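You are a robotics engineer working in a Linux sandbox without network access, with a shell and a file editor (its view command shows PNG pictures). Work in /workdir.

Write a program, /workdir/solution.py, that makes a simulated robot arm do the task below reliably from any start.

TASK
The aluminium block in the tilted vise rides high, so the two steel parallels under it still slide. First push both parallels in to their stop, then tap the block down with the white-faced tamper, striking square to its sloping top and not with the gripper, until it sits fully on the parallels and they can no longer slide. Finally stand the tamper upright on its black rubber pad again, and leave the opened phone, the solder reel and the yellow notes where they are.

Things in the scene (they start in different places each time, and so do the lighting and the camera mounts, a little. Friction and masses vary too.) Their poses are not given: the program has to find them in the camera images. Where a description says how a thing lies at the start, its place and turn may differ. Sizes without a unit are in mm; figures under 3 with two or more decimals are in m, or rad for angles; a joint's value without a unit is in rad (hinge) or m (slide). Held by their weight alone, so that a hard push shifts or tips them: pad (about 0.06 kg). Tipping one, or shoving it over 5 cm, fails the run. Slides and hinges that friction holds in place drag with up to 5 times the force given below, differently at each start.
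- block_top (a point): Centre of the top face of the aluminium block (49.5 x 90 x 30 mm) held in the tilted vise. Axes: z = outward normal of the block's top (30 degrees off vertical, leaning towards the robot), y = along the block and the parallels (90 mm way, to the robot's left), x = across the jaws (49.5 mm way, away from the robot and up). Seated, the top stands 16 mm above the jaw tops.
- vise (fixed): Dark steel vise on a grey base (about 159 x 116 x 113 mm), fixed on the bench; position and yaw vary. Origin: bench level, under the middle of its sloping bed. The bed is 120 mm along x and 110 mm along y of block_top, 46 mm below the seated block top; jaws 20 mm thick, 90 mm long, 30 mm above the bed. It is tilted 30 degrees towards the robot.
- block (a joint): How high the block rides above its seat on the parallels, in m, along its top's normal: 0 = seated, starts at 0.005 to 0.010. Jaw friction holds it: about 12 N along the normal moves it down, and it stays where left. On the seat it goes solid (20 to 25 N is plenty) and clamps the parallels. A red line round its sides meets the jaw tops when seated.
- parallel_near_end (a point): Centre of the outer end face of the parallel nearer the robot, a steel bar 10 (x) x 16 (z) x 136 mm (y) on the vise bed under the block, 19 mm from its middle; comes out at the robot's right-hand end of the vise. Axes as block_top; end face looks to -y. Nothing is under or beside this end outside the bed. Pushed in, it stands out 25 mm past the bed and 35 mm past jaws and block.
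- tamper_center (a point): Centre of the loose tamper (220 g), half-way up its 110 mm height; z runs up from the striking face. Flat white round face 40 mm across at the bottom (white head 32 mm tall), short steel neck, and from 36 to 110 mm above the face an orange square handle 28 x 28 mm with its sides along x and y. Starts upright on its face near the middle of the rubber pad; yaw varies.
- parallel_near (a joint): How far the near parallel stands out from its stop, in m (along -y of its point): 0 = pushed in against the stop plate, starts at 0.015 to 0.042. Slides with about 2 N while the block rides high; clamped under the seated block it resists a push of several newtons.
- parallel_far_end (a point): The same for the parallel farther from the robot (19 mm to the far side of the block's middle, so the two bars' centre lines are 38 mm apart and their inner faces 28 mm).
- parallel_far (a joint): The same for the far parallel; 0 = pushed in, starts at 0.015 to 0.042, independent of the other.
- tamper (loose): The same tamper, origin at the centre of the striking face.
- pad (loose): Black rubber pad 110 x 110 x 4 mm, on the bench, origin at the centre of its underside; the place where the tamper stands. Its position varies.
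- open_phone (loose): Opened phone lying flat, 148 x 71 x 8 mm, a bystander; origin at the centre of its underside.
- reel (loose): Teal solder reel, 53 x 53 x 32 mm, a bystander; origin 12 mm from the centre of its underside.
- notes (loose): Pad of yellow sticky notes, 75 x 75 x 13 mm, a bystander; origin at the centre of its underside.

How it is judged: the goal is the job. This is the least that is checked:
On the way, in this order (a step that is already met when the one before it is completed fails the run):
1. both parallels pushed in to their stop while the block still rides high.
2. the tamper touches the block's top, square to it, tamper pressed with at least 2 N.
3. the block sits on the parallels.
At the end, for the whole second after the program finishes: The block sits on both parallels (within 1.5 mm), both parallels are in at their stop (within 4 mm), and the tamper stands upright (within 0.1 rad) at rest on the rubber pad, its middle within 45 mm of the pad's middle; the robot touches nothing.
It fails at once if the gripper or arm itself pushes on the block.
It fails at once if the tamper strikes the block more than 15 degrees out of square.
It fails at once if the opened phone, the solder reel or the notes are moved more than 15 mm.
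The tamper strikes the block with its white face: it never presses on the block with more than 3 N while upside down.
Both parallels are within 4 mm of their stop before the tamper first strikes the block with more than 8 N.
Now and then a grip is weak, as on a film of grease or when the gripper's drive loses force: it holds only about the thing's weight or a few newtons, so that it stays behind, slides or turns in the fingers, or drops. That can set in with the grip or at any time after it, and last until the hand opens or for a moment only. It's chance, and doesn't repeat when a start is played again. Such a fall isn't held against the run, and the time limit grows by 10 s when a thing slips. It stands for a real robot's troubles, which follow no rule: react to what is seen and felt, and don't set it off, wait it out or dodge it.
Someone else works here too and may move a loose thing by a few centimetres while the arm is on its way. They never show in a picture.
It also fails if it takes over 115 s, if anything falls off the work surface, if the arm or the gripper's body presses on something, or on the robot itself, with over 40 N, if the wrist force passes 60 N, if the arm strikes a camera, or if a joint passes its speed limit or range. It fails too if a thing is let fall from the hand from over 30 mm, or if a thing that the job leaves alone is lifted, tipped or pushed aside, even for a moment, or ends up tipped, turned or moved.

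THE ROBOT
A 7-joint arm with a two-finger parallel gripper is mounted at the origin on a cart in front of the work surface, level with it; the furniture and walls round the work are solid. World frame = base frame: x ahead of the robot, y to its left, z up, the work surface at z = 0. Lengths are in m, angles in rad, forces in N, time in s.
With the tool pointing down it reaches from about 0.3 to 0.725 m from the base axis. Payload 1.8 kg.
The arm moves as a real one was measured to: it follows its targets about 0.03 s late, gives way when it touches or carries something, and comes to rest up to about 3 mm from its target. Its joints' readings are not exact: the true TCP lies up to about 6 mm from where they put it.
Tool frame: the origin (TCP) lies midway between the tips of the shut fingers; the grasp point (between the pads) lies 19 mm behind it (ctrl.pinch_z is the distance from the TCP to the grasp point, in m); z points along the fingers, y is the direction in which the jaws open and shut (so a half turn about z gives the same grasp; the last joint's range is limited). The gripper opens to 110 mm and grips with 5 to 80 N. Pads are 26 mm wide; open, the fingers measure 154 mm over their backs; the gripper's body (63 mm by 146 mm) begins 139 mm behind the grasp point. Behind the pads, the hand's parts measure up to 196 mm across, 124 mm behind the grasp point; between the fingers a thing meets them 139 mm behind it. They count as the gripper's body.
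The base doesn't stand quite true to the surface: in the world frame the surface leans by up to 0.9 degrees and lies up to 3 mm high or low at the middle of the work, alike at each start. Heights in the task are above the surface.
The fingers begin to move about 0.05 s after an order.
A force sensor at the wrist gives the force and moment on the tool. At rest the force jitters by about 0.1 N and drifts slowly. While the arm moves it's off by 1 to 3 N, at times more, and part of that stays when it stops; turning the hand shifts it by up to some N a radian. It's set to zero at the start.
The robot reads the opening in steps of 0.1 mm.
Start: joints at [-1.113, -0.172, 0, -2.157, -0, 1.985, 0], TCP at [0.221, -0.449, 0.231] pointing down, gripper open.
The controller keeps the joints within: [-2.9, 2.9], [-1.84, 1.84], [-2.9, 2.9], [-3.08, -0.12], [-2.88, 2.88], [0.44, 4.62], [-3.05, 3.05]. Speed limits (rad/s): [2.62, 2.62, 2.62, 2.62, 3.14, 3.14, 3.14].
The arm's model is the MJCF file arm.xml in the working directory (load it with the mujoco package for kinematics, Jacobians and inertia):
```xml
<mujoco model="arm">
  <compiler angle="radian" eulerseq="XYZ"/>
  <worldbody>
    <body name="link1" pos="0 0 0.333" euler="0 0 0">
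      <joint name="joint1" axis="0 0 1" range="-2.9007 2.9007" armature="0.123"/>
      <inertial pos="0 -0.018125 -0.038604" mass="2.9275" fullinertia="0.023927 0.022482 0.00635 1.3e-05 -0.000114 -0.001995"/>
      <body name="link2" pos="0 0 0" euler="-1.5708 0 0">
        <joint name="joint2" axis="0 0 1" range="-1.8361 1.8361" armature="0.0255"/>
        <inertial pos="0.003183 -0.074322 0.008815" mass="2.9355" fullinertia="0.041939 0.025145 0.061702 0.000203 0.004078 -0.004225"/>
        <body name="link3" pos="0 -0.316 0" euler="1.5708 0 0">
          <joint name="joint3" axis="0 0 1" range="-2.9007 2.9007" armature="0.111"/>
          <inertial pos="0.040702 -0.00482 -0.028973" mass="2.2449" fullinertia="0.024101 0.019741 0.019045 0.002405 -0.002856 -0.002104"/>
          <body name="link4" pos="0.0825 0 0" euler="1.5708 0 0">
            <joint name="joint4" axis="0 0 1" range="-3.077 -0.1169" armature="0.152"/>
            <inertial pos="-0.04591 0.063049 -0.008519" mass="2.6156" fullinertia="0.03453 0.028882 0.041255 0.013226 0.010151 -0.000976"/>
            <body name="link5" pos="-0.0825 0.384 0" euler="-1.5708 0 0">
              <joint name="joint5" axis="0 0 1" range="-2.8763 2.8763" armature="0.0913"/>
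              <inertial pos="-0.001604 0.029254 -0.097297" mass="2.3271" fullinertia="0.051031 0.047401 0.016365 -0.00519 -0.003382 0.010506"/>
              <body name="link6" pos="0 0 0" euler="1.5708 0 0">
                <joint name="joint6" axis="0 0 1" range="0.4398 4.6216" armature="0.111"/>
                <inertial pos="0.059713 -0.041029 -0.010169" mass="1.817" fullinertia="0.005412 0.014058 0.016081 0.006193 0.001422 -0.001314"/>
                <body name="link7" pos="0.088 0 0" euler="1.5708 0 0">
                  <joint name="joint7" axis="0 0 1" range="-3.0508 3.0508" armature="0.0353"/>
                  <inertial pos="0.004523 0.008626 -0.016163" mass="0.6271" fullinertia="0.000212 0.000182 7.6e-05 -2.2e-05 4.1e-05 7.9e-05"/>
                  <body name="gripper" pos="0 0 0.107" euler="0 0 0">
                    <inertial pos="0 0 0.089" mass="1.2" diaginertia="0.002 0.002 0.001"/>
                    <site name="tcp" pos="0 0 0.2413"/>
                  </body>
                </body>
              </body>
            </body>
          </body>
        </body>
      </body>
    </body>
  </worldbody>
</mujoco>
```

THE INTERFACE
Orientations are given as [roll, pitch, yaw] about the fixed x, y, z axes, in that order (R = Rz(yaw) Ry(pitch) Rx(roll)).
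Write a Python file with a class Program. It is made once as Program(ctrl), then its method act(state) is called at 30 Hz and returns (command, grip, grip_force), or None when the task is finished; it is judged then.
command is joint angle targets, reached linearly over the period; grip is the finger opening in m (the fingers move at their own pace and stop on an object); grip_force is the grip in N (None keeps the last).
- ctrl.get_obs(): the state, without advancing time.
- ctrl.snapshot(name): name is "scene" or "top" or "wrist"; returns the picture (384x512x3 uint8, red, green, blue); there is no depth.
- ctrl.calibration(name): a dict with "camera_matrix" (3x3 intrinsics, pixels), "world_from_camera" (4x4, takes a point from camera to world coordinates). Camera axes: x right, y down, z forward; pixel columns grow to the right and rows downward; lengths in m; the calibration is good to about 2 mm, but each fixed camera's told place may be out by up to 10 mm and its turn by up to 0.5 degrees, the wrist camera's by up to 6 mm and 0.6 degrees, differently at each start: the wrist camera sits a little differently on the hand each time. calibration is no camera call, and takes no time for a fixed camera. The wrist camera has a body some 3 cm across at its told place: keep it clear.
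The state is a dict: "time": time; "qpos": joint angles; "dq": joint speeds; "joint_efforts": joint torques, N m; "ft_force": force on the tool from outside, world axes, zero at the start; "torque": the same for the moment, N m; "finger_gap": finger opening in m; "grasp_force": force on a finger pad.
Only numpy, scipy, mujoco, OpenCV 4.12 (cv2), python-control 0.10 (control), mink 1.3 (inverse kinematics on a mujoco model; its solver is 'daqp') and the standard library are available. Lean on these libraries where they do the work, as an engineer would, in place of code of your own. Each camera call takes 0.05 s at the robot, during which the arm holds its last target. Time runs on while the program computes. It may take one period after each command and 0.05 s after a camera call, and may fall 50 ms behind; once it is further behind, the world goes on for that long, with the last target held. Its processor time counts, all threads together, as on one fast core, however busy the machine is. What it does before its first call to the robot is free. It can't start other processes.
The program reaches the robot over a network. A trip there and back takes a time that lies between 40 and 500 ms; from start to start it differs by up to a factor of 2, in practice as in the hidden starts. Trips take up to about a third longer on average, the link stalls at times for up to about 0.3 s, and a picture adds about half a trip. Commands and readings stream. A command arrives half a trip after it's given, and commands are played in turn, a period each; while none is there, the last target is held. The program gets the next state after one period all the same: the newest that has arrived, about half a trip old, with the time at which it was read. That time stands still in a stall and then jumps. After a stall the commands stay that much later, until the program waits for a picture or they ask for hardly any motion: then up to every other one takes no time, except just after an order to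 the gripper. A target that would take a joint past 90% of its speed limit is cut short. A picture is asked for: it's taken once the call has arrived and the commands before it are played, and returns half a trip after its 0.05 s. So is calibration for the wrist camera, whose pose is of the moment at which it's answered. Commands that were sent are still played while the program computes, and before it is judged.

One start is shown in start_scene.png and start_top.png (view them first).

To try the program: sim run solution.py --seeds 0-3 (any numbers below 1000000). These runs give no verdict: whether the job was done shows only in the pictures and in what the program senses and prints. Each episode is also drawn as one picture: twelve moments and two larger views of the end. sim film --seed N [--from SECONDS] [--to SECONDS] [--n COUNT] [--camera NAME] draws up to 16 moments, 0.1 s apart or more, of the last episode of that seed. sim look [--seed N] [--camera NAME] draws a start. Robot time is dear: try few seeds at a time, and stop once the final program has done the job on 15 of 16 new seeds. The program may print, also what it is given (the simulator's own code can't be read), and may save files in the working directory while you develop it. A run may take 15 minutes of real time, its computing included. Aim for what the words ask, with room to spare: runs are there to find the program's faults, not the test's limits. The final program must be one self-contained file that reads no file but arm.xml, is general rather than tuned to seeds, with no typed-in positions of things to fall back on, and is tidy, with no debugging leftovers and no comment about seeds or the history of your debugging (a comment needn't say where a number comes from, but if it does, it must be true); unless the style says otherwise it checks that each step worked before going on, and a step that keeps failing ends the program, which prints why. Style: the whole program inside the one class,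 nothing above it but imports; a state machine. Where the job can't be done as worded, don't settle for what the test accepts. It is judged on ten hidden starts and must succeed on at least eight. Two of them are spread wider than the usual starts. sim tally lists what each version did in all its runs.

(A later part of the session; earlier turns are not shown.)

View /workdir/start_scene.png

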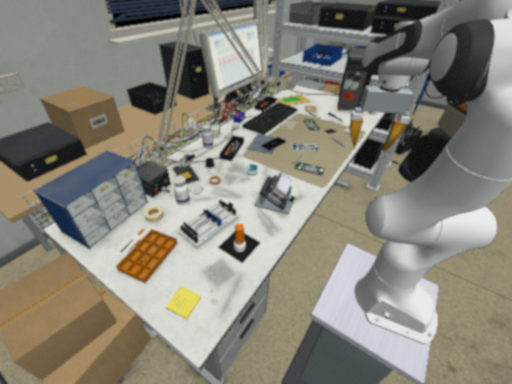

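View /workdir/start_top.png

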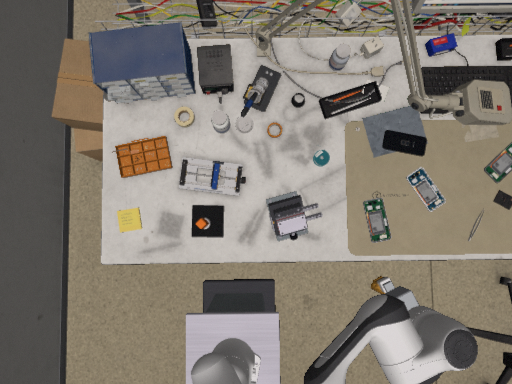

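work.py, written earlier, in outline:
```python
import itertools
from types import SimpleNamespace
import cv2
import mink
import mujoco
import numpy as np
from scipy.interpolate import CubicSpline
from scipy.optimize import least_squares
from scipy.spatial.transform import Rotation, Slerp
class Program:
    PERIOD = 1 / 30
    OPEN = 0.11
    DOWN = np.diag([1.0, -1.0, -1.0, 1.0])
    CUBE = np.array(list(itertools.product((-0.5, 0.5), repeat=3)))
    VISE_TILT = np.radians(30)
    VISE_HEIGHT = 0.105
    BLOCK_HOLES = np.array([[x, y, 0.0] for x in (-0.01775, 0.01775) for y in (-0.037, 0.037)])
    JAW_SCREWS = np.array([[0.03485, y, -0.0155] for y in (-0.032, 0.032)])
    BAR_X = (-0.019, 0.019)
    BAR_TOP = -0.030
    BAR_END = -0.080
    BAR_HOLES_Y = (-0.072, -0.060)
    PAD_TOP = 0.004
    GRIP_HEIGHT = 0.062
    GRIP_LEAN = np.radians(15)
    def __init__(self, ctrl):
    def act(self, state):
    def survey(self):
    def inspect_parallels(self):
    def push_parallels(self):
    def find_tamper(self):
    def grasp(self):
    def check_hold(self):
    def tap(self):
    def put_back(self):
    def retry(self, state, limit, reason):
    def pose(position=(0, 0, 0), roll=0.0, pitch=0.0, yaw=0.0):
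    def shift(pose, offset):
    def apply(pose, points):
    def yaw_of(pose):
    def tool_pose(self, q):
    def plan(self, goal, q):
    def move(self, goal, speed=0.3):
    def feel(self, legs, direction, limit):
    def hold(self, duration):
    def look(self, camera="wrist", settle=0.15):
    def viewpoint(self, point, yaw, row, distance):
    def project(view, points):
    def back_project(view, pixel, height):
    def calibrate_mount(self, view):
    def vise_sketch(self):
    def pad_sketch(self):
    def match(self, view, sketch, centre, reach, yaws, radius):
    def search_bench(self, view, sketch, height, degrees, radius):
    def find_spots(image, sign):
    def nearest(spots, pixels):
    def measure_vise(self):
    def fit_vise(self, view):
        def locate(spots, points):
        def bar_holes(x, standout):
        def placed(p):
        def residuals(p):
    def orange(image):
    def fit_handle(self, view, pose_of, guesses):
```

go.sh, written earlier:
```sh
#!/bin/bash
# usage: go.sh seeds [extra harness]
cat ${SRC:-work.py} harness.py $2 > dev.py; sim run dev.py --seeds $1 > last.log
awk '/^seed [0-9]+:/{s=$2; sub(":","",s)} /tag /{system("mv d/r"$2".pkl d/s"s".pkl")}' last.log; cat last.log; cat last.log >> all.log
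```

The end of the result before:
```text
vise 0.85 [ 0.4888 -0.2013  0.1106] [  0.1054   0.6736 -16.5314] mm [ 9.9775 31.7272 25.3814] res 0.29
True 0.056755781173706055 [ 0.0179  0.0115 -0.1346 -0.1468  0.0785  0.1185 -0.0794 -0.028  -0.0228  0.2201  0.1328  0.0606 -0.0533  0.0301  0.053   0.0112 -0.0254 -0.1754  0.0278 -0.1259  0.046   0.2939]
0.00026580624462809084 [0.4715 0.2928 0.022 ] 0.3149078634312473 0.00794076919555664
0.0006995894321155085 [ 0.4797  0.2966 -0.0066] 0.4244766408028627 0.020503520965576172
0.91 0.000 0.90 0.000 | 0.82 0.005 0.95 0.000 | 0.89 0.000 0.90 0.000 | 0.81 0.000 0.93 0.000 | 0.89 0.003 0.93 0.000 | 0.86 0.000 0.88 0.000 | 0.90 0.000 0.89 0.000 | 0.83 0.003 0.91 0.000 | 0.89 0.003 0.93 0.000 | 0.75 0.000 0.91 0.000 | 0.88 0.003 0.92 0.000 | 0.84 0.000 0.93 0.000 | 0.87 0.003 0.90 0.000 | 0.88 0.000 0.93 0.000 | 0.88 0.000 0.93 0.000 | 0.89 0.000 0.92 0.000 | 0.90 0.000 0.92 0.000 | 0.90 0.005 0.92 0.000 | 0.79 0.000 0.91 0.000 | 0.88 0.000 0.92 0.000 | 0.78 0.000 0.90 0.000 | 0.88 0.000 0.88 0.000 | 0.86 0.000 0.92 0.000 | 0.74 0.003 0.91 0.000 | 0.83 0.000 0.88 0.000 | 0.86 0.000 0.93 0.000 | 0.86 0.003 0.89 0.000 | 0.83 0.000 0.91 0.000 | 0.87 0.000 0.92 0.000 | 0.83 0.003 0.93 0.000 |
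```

```bash
cd /workdir; cat > show.py <<'E'
import sys,pickle,numpy as np,cv2,matplotlib.pyplot as plt
from work import Program
p=Program(None);V,tr,marks,vise=pickle.load(open(f'd/s{sys.argv[1]}.pkl','rb'))
im=[]
for v in V:
    a=v.image[...,::-1].copy();cv2.drawContours(a,cv2.findContours(p.orange(v.image),cv2.RETR_EXTERNAL,cv2.CHAIN_APPROX_NONE)[0],-1,(0,255,0));cv2.putText(a,'%d %.1f %s'%(len(im),v.t,v.state),(5,15),0,.5,(0,255,255));im.append(a)
while len(im)%4: im.append(im[0]*0)
cv2.imwrite('m.png',np.vstack([np.hstack(im[i:i+4]) for i in range(0,len(im),4)]))
t=np.array([x[0]['time'] for x in tr]);iv=np.linalg.inv(vise)
P=np.array([(iv@p.tool_pose(x[0]['qpos']))[:3,3] for x in tr])*1e3;C=np.array([(iv@p.tool_pose(x[1]))[:3,3] for x in tr])*1e3;F=np.array([x[0]['ft_force'] for x in tr])@vise[:3,:3]
W=[tuple(map(float,a.split(','))) for a in sys.argv[2:]] or [(0,200,2)]
f,a=plt.subplots(3,len(W),figsize=(18,11),squeeze=False)
for j,(t0,t1,ax) in enumerate(W):
    k=(t>t0)&(t<t1);ax=int(ax);a[0,j].plot(t[k],P[k,ax],t[k],C[k,ax]);a[1,j].plot(t[k],F[k]);a[2,j].plot(t[k],np.array([[x[0]['grasp_force'],x[0]['finger_gap']*1e3] for x in tr])[k],t[k],P[k,0])
    for i in range(3):a[i,j].grid()
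plt.tight_layout();plt.savefig('m2.png')
E
./go.sh 0
```

```text
seed 0: ran (58.93 s, 0.3 s of it while the program computed)
  peaks (forces smoothed over 0.04 s; joint_speed as a share of its limit): {'wrist_N': 36.86, 'joint_speed': 0.46}
  printed:
    tag 16554668
    0.8 mount [ 0.0036 -0.0012  0.0008] 0.9797
    1.5 0.9081 [ 0.4935 -0.2004  0.105 ] 0.9036 [0.4814 0.2797 0.004 ]
    1.5 -> inspect_parallels
    3.7 vise 0.86 [ 0.492  -0.2014  0.1097] [  0.074    0.7371 -16.441 ] mm [ 9.8705 31.6596 25.3998] res 0.32
    3.7 -> push_parallels
    5.8 push [ 0.4525 -0.329   0.0581]
    11.4 hit False
    14.1 push [ 0.486  -0.3324  0.0767]
    19.4 hit False
    20.4 -> inspect_parallels
    22.1 vise 0.87 [ 0.4929 -0.2018  0.1101] [  0.0624   0.6312 -16.4478] mm [ 9.7933  0.0788 -0.0443] res 0.28
    22.1 -> find_tamper
    24.8 0.0008 [0.4717 0.2937 0.0049] 0.4063
    24.8 -> grasp
    26.3 0.0005 [ 0.4643  0.2879 -0.0041] 0.3225
    27.9 0.0004 [0.47   0.29   0.0135] 0.318
    30.1 held 0.0007 [-0.0032 -0.0018  0.    ] -0.0098 0.0262 79.1063 [-0.6712 -0.3497 -0.4618]
    31.8 held 0.0008 [-0.0027 -0.0019  0.0008] -0.0109 0.0262 79.1066 [-0.7591 -0.3827 -2.5087]
    31.8 -> tap
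    35.5 held 0.0008 [-0.0035 -0.0019 -0.0001] -0.0052 0.0262 79.1014 [-0.5103 -0.1927 -2.9431]
    45.0 hit False
    46.3 held 0.0008 [-0.0032 -0.002   0.0002] -0.0066 0.0262 79.1653 [-0.66   -0.0199 -3.1169]
    47.7 vise 0.87 [ 0.492  -0.2015  0.1103] [  0.04     0.6143 -16.4808] mm [-0.5287  0.0126 -0.0686] res 0.27
    47.7 -> put_back
    50.7 held 0.0008 [-0.0027 -0.002   0.    ] -0.0209 0.0262 79.1673 [-0.915  -0.3944 -2.4723]
    52.4 held 0.0008 [-0.0033 -0.0018 -0.    ] -0.0078 0.0262 79.1674 [-0.835  -0.475  -2.5085]
    57.2 -> None
seed 0 drawn, picture: /workdir/pics/film_4_0.png
1 run
```

```bash
cd /workdir; python show.py 0 5,21,1 35,47,2 52,57,2
```

View /workdir/m.png

View /workdir/m2.png

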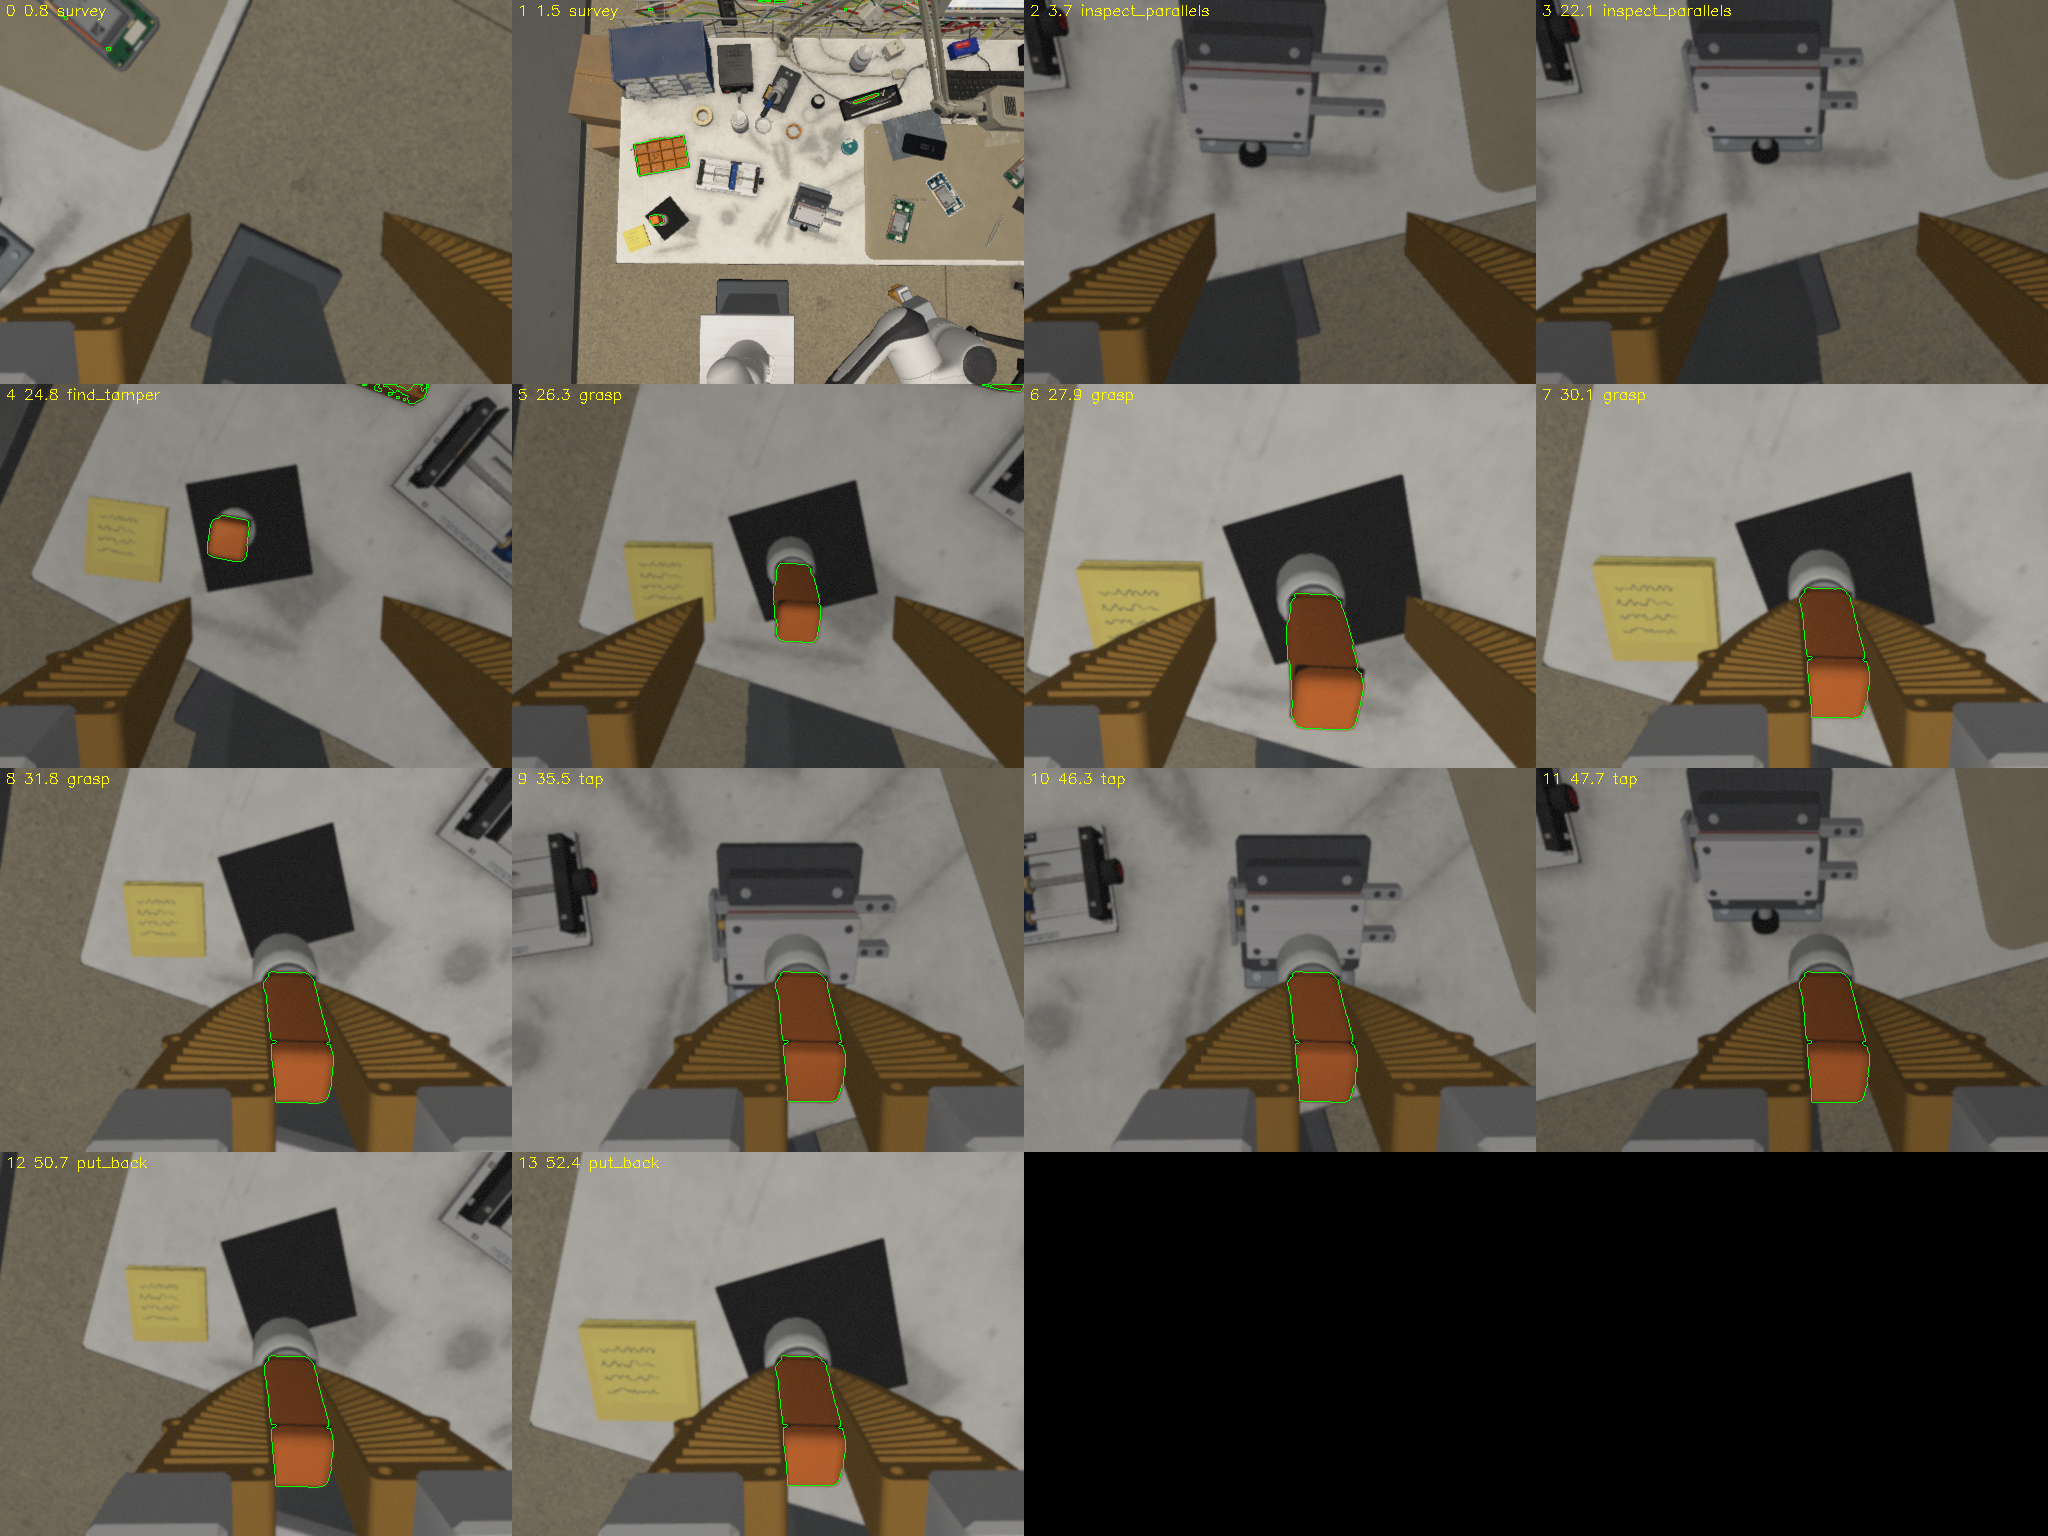

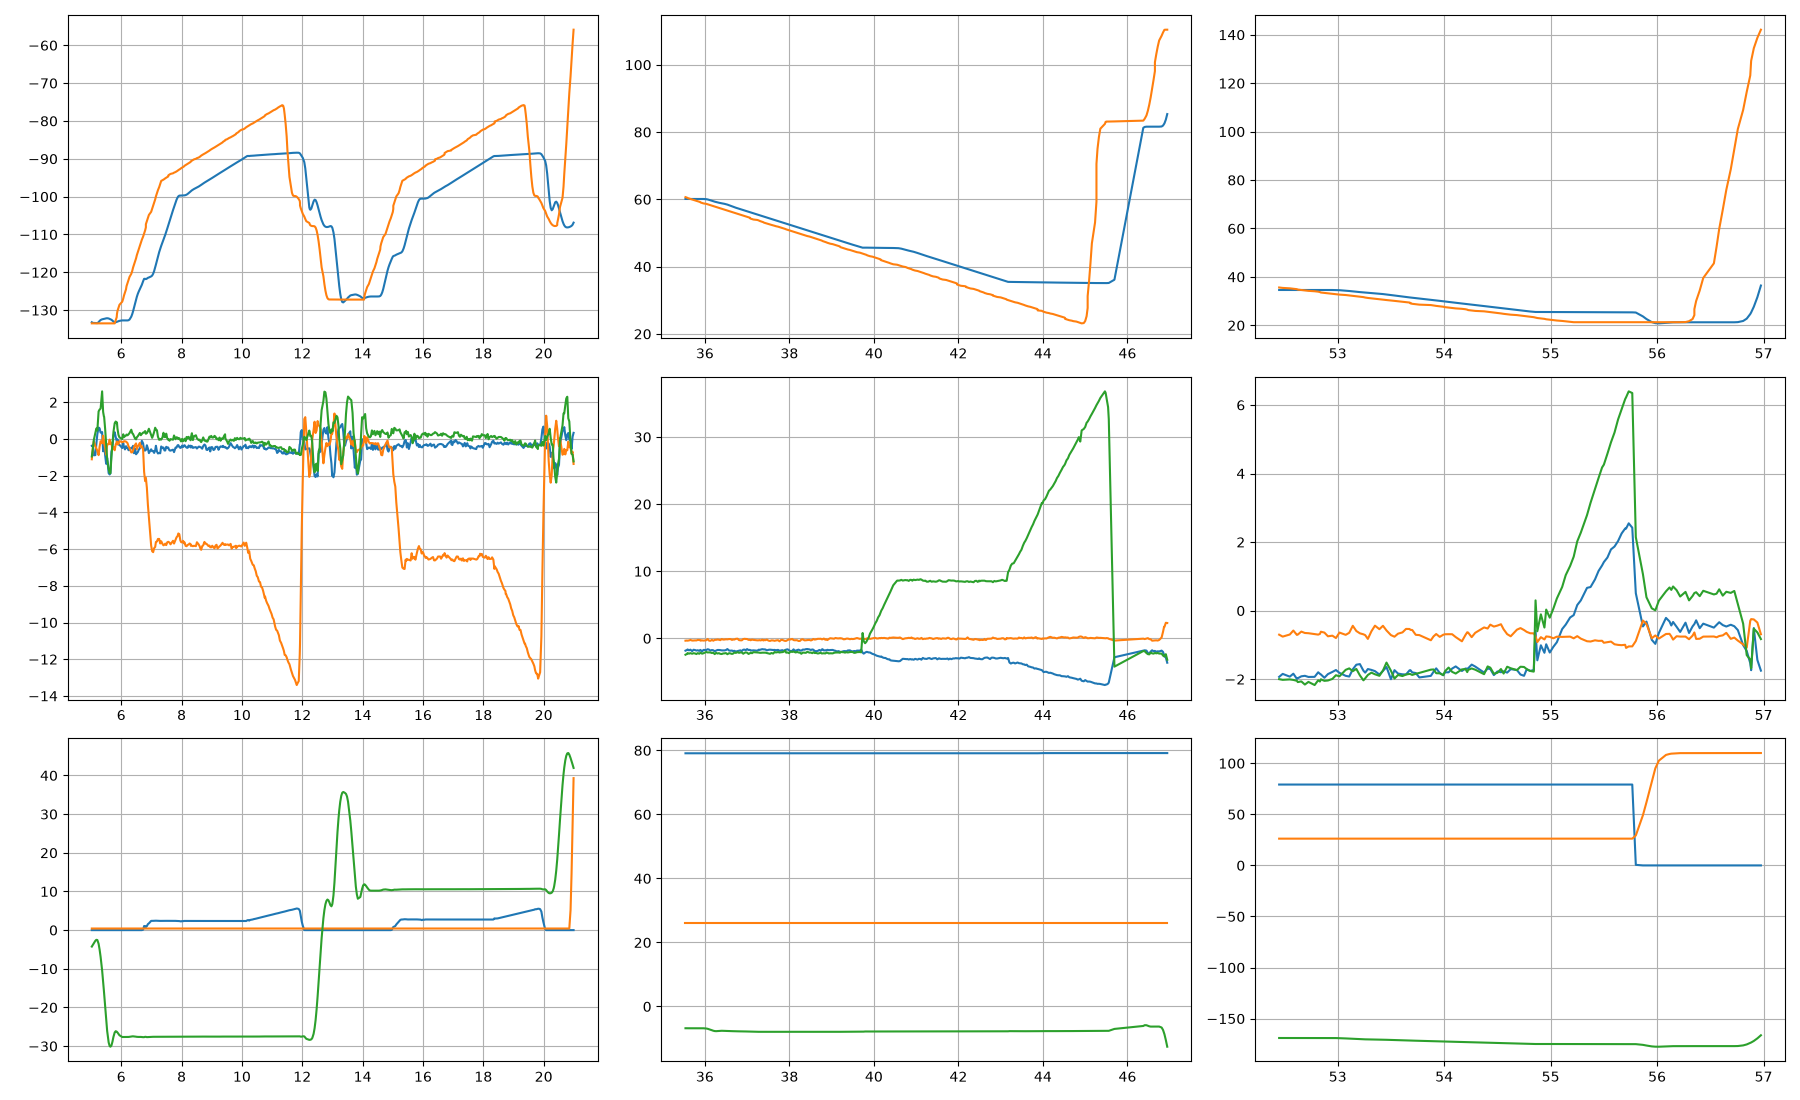

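```bash
cd /workdir; cat > t2.py <<'E'
from work import *
import pickle,time
np.set_printoptions(precision=4, suppress=True, linewidth=200)
Program.log=lambda s,*a:print(*a)
p=Program(None);V,tr,marks,vise=pickle.load(open('d/s0.pkl','rb'))
for hx,sx,sz in((.01775,.03485,-.0155),(.018,.035,-.0155),(.018,.035,-.016)):
  p.BLOCK_HOLES[:,0]=np.sign(p.BLOCK_HOLES[:,0])*hx;p.JAW_SCREWS[:,0]=sx;p.JAW_SCREWS[:,2]=sz
  for i in (2,3,9,10,11): p.vise=vise;p.fit_vise(V[i])
  print()
def orange(image):
    s=cv2.GaussianBlur(image,(0,0),1.2);hsv=cv2.cvtColor(s,cv2.COLOR_RGB2HSV)
    core=cv2.morphologyEx(cv2.inRange(hsv,(4,105,35),(14,255,255)),cv2.MORPH_OPEN,np.ones((3,3)))
    f=s@np.float32([1,-1.7,.7]);return cv2.dilate(core,np.ones((5,5)))*(f>.45*cv2.dilate(f,np.ones((7,7))))
a=np.linspace(0,2*np.pi,36,endpoint=False);D=np.array([np.cos(a),np.sin(a)]);ext={};ims=[]
for i in (4,5,6,7,9):
    m=cv2.morphologyEx(orange(V[i].image),cv2.MORPH_CLOSE,np.ones((9,9)));c=max(cv2.findContours(m,0,1)[0],key=cv2.contourArea);ext[i]=(c[:,0]@D).max(0)
    im=V[i].image[...,::-1].copy();im[c[::2,0,1],c[::2,0,0]]=(0,255,0);ims.append(cv2.resize(im[110:360,200:350],None,fx=3,fy=3))
cv2.imwrite('m.png',np.hstack(ims))
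def res(x,fix=None):
    w,r,z0=fix or x[4:7];C=p.CUBE*(np.array((w,w,.11-z0))-2*r)+(0,0,(.11+z0)/2);out=[]
    for i in (4,5,6,7):
        v=V[i];T=p.pose(x[:3],yaw=x[3])
        if i==7:T=T@p.pose((x[9],x[7],0),yaw=x[8])
        P=p.apply(T,C);d=(P-v.pose[:3,3])@v.pose[:3,2];out+=list((p.project(v,P)@D+(r*396/d)[:,None]).max(0)-ext[i])
    return out
for fix in(None,(.028,.004,.036),(.028,.003,.036)):
    f=least_squares(res,[.47,.29,.004,.32,.028,.004,.036,0,.08,0],x_scale='jac',args=(fix,));print(f.x,f.fun.reshape(4,-1).std(1),f.fun.reshape(4,-1).mean(1))
E
python t2.py
```

View /workdir/m.png

```text
vise 0.87 [ 0.492  -0.2014  0.1097] [  0.074    0.7371 -16.441 ] mm [ 9.8705 31.6596 25.3998] res 0.32
vise 0.87 [ 0.4929 -0.2018  0.1101] [  0.0624   0.6312 -16.4478] mm [ 9.7933  0.0788 -0.0443] res 0.28
vise 0.66 [ 0.4913 -0.2004  0.1127] [  0.0426   0.6976 -16.3272] mm [ 9.8868 -0.2895 -0.1797] res 0.30
vise 0.70 [ 0.4957 -0.2024  0.1075] [ -0.0217   0.5695 -16.3368] mm [-0.4026  0.0013 -0.0279] res 0.26
vise 0.87 [ 0.492  -0.2015  0.1103] [  0.04     0.6143 -16.4808] mm [-0.5287  0.0126 -0.0686] res 0.27

vise 0.87 [ 0.4919 -0.2013  0.1097] [  0.0386   0.3162 -16.4537] mm [ 9.5057 31.658  25.3444] res 0.22
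vise 0.87 [ 0.4928 -0.2017  0.1101] [  0.0492   0.2285 -16.4693] mm [ 9.4164  0.096  -0.066 ] res 0.22
vise 0.66 [ 0.4911 -0.2004  0.1127] [ -0.0252   0.3128 -16.2941] mm [ 9.3858 -0.352  -0.2868] res 0.22
vise 0.70 [ 0.4955 -0.2024  0.1073] [ -0.1421   0.1884 -16.2918] mm [-0.8045 -0.0544 -0.1154] res 0.28
vise 0.87 [ 0.4919 -0.2015  0.1101] [  0.0483   0.2276 -16.5082] mm [-0.7679  0.0573 -0.0639] res 0.26

vise 0.87 [ 0.4917 -0.2013  0.11  ] [  0.0442   0.1684 -16.4137] mm [ 9.1034 31.591  25.2846] res 0.11
vise 0.87 [ 0.4926 -0.2017  0.1104] [  0.0537   0.0513 -16.4367] mm [ 9.026   0.0606 -0.0971] res 0.15
vise 0.66 [ 0.491  -0.2004  0.113 ] [ -0.0383   0.1411 -16.2585] mm [ 8.9731 -0.4524 -0.3997] res 0.13
vise 0.70 [ 0.4953 -0.2023  0.1076] [ -0.1356   0.0143 -16.2658] mm [-1.1709 -0.1277 -0.204 ] res 0.22
vise 0.87 [ 0.4917 -0.2014  0.1104] [  0.0806   0.036  -16.4854] mm [-1.1122  0.0373 -0.0859] res 0.15

[0.4751 0.2937 0.0194 0.3199 0.0262 0.0057 0.035  0.0017 0.1448 0.0058] [0.8925 2.3772 1.4214 1.2824] [-0.6276  0.3601 -2.1069  2.2124]
[        0.4724         0.2921         0.013          0.3366 -53374329.0378 -21169783.239    6123412.3661         0.0012         0.1574         0.0045] [1.9875 2.1795 3.1769 1.5671] [ 1.2579  2.0485 -0.582   3.7409]
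[       0.4716        0.2916        0.0111        0.3367 49413156.1623 64575339.677  -3425376.9434        0.0011        0.1515        0.004 ] [2.7079 2.1522 3.7078 1.6334] [ 1.5956  2.4774 -0.162   4.1527]
```

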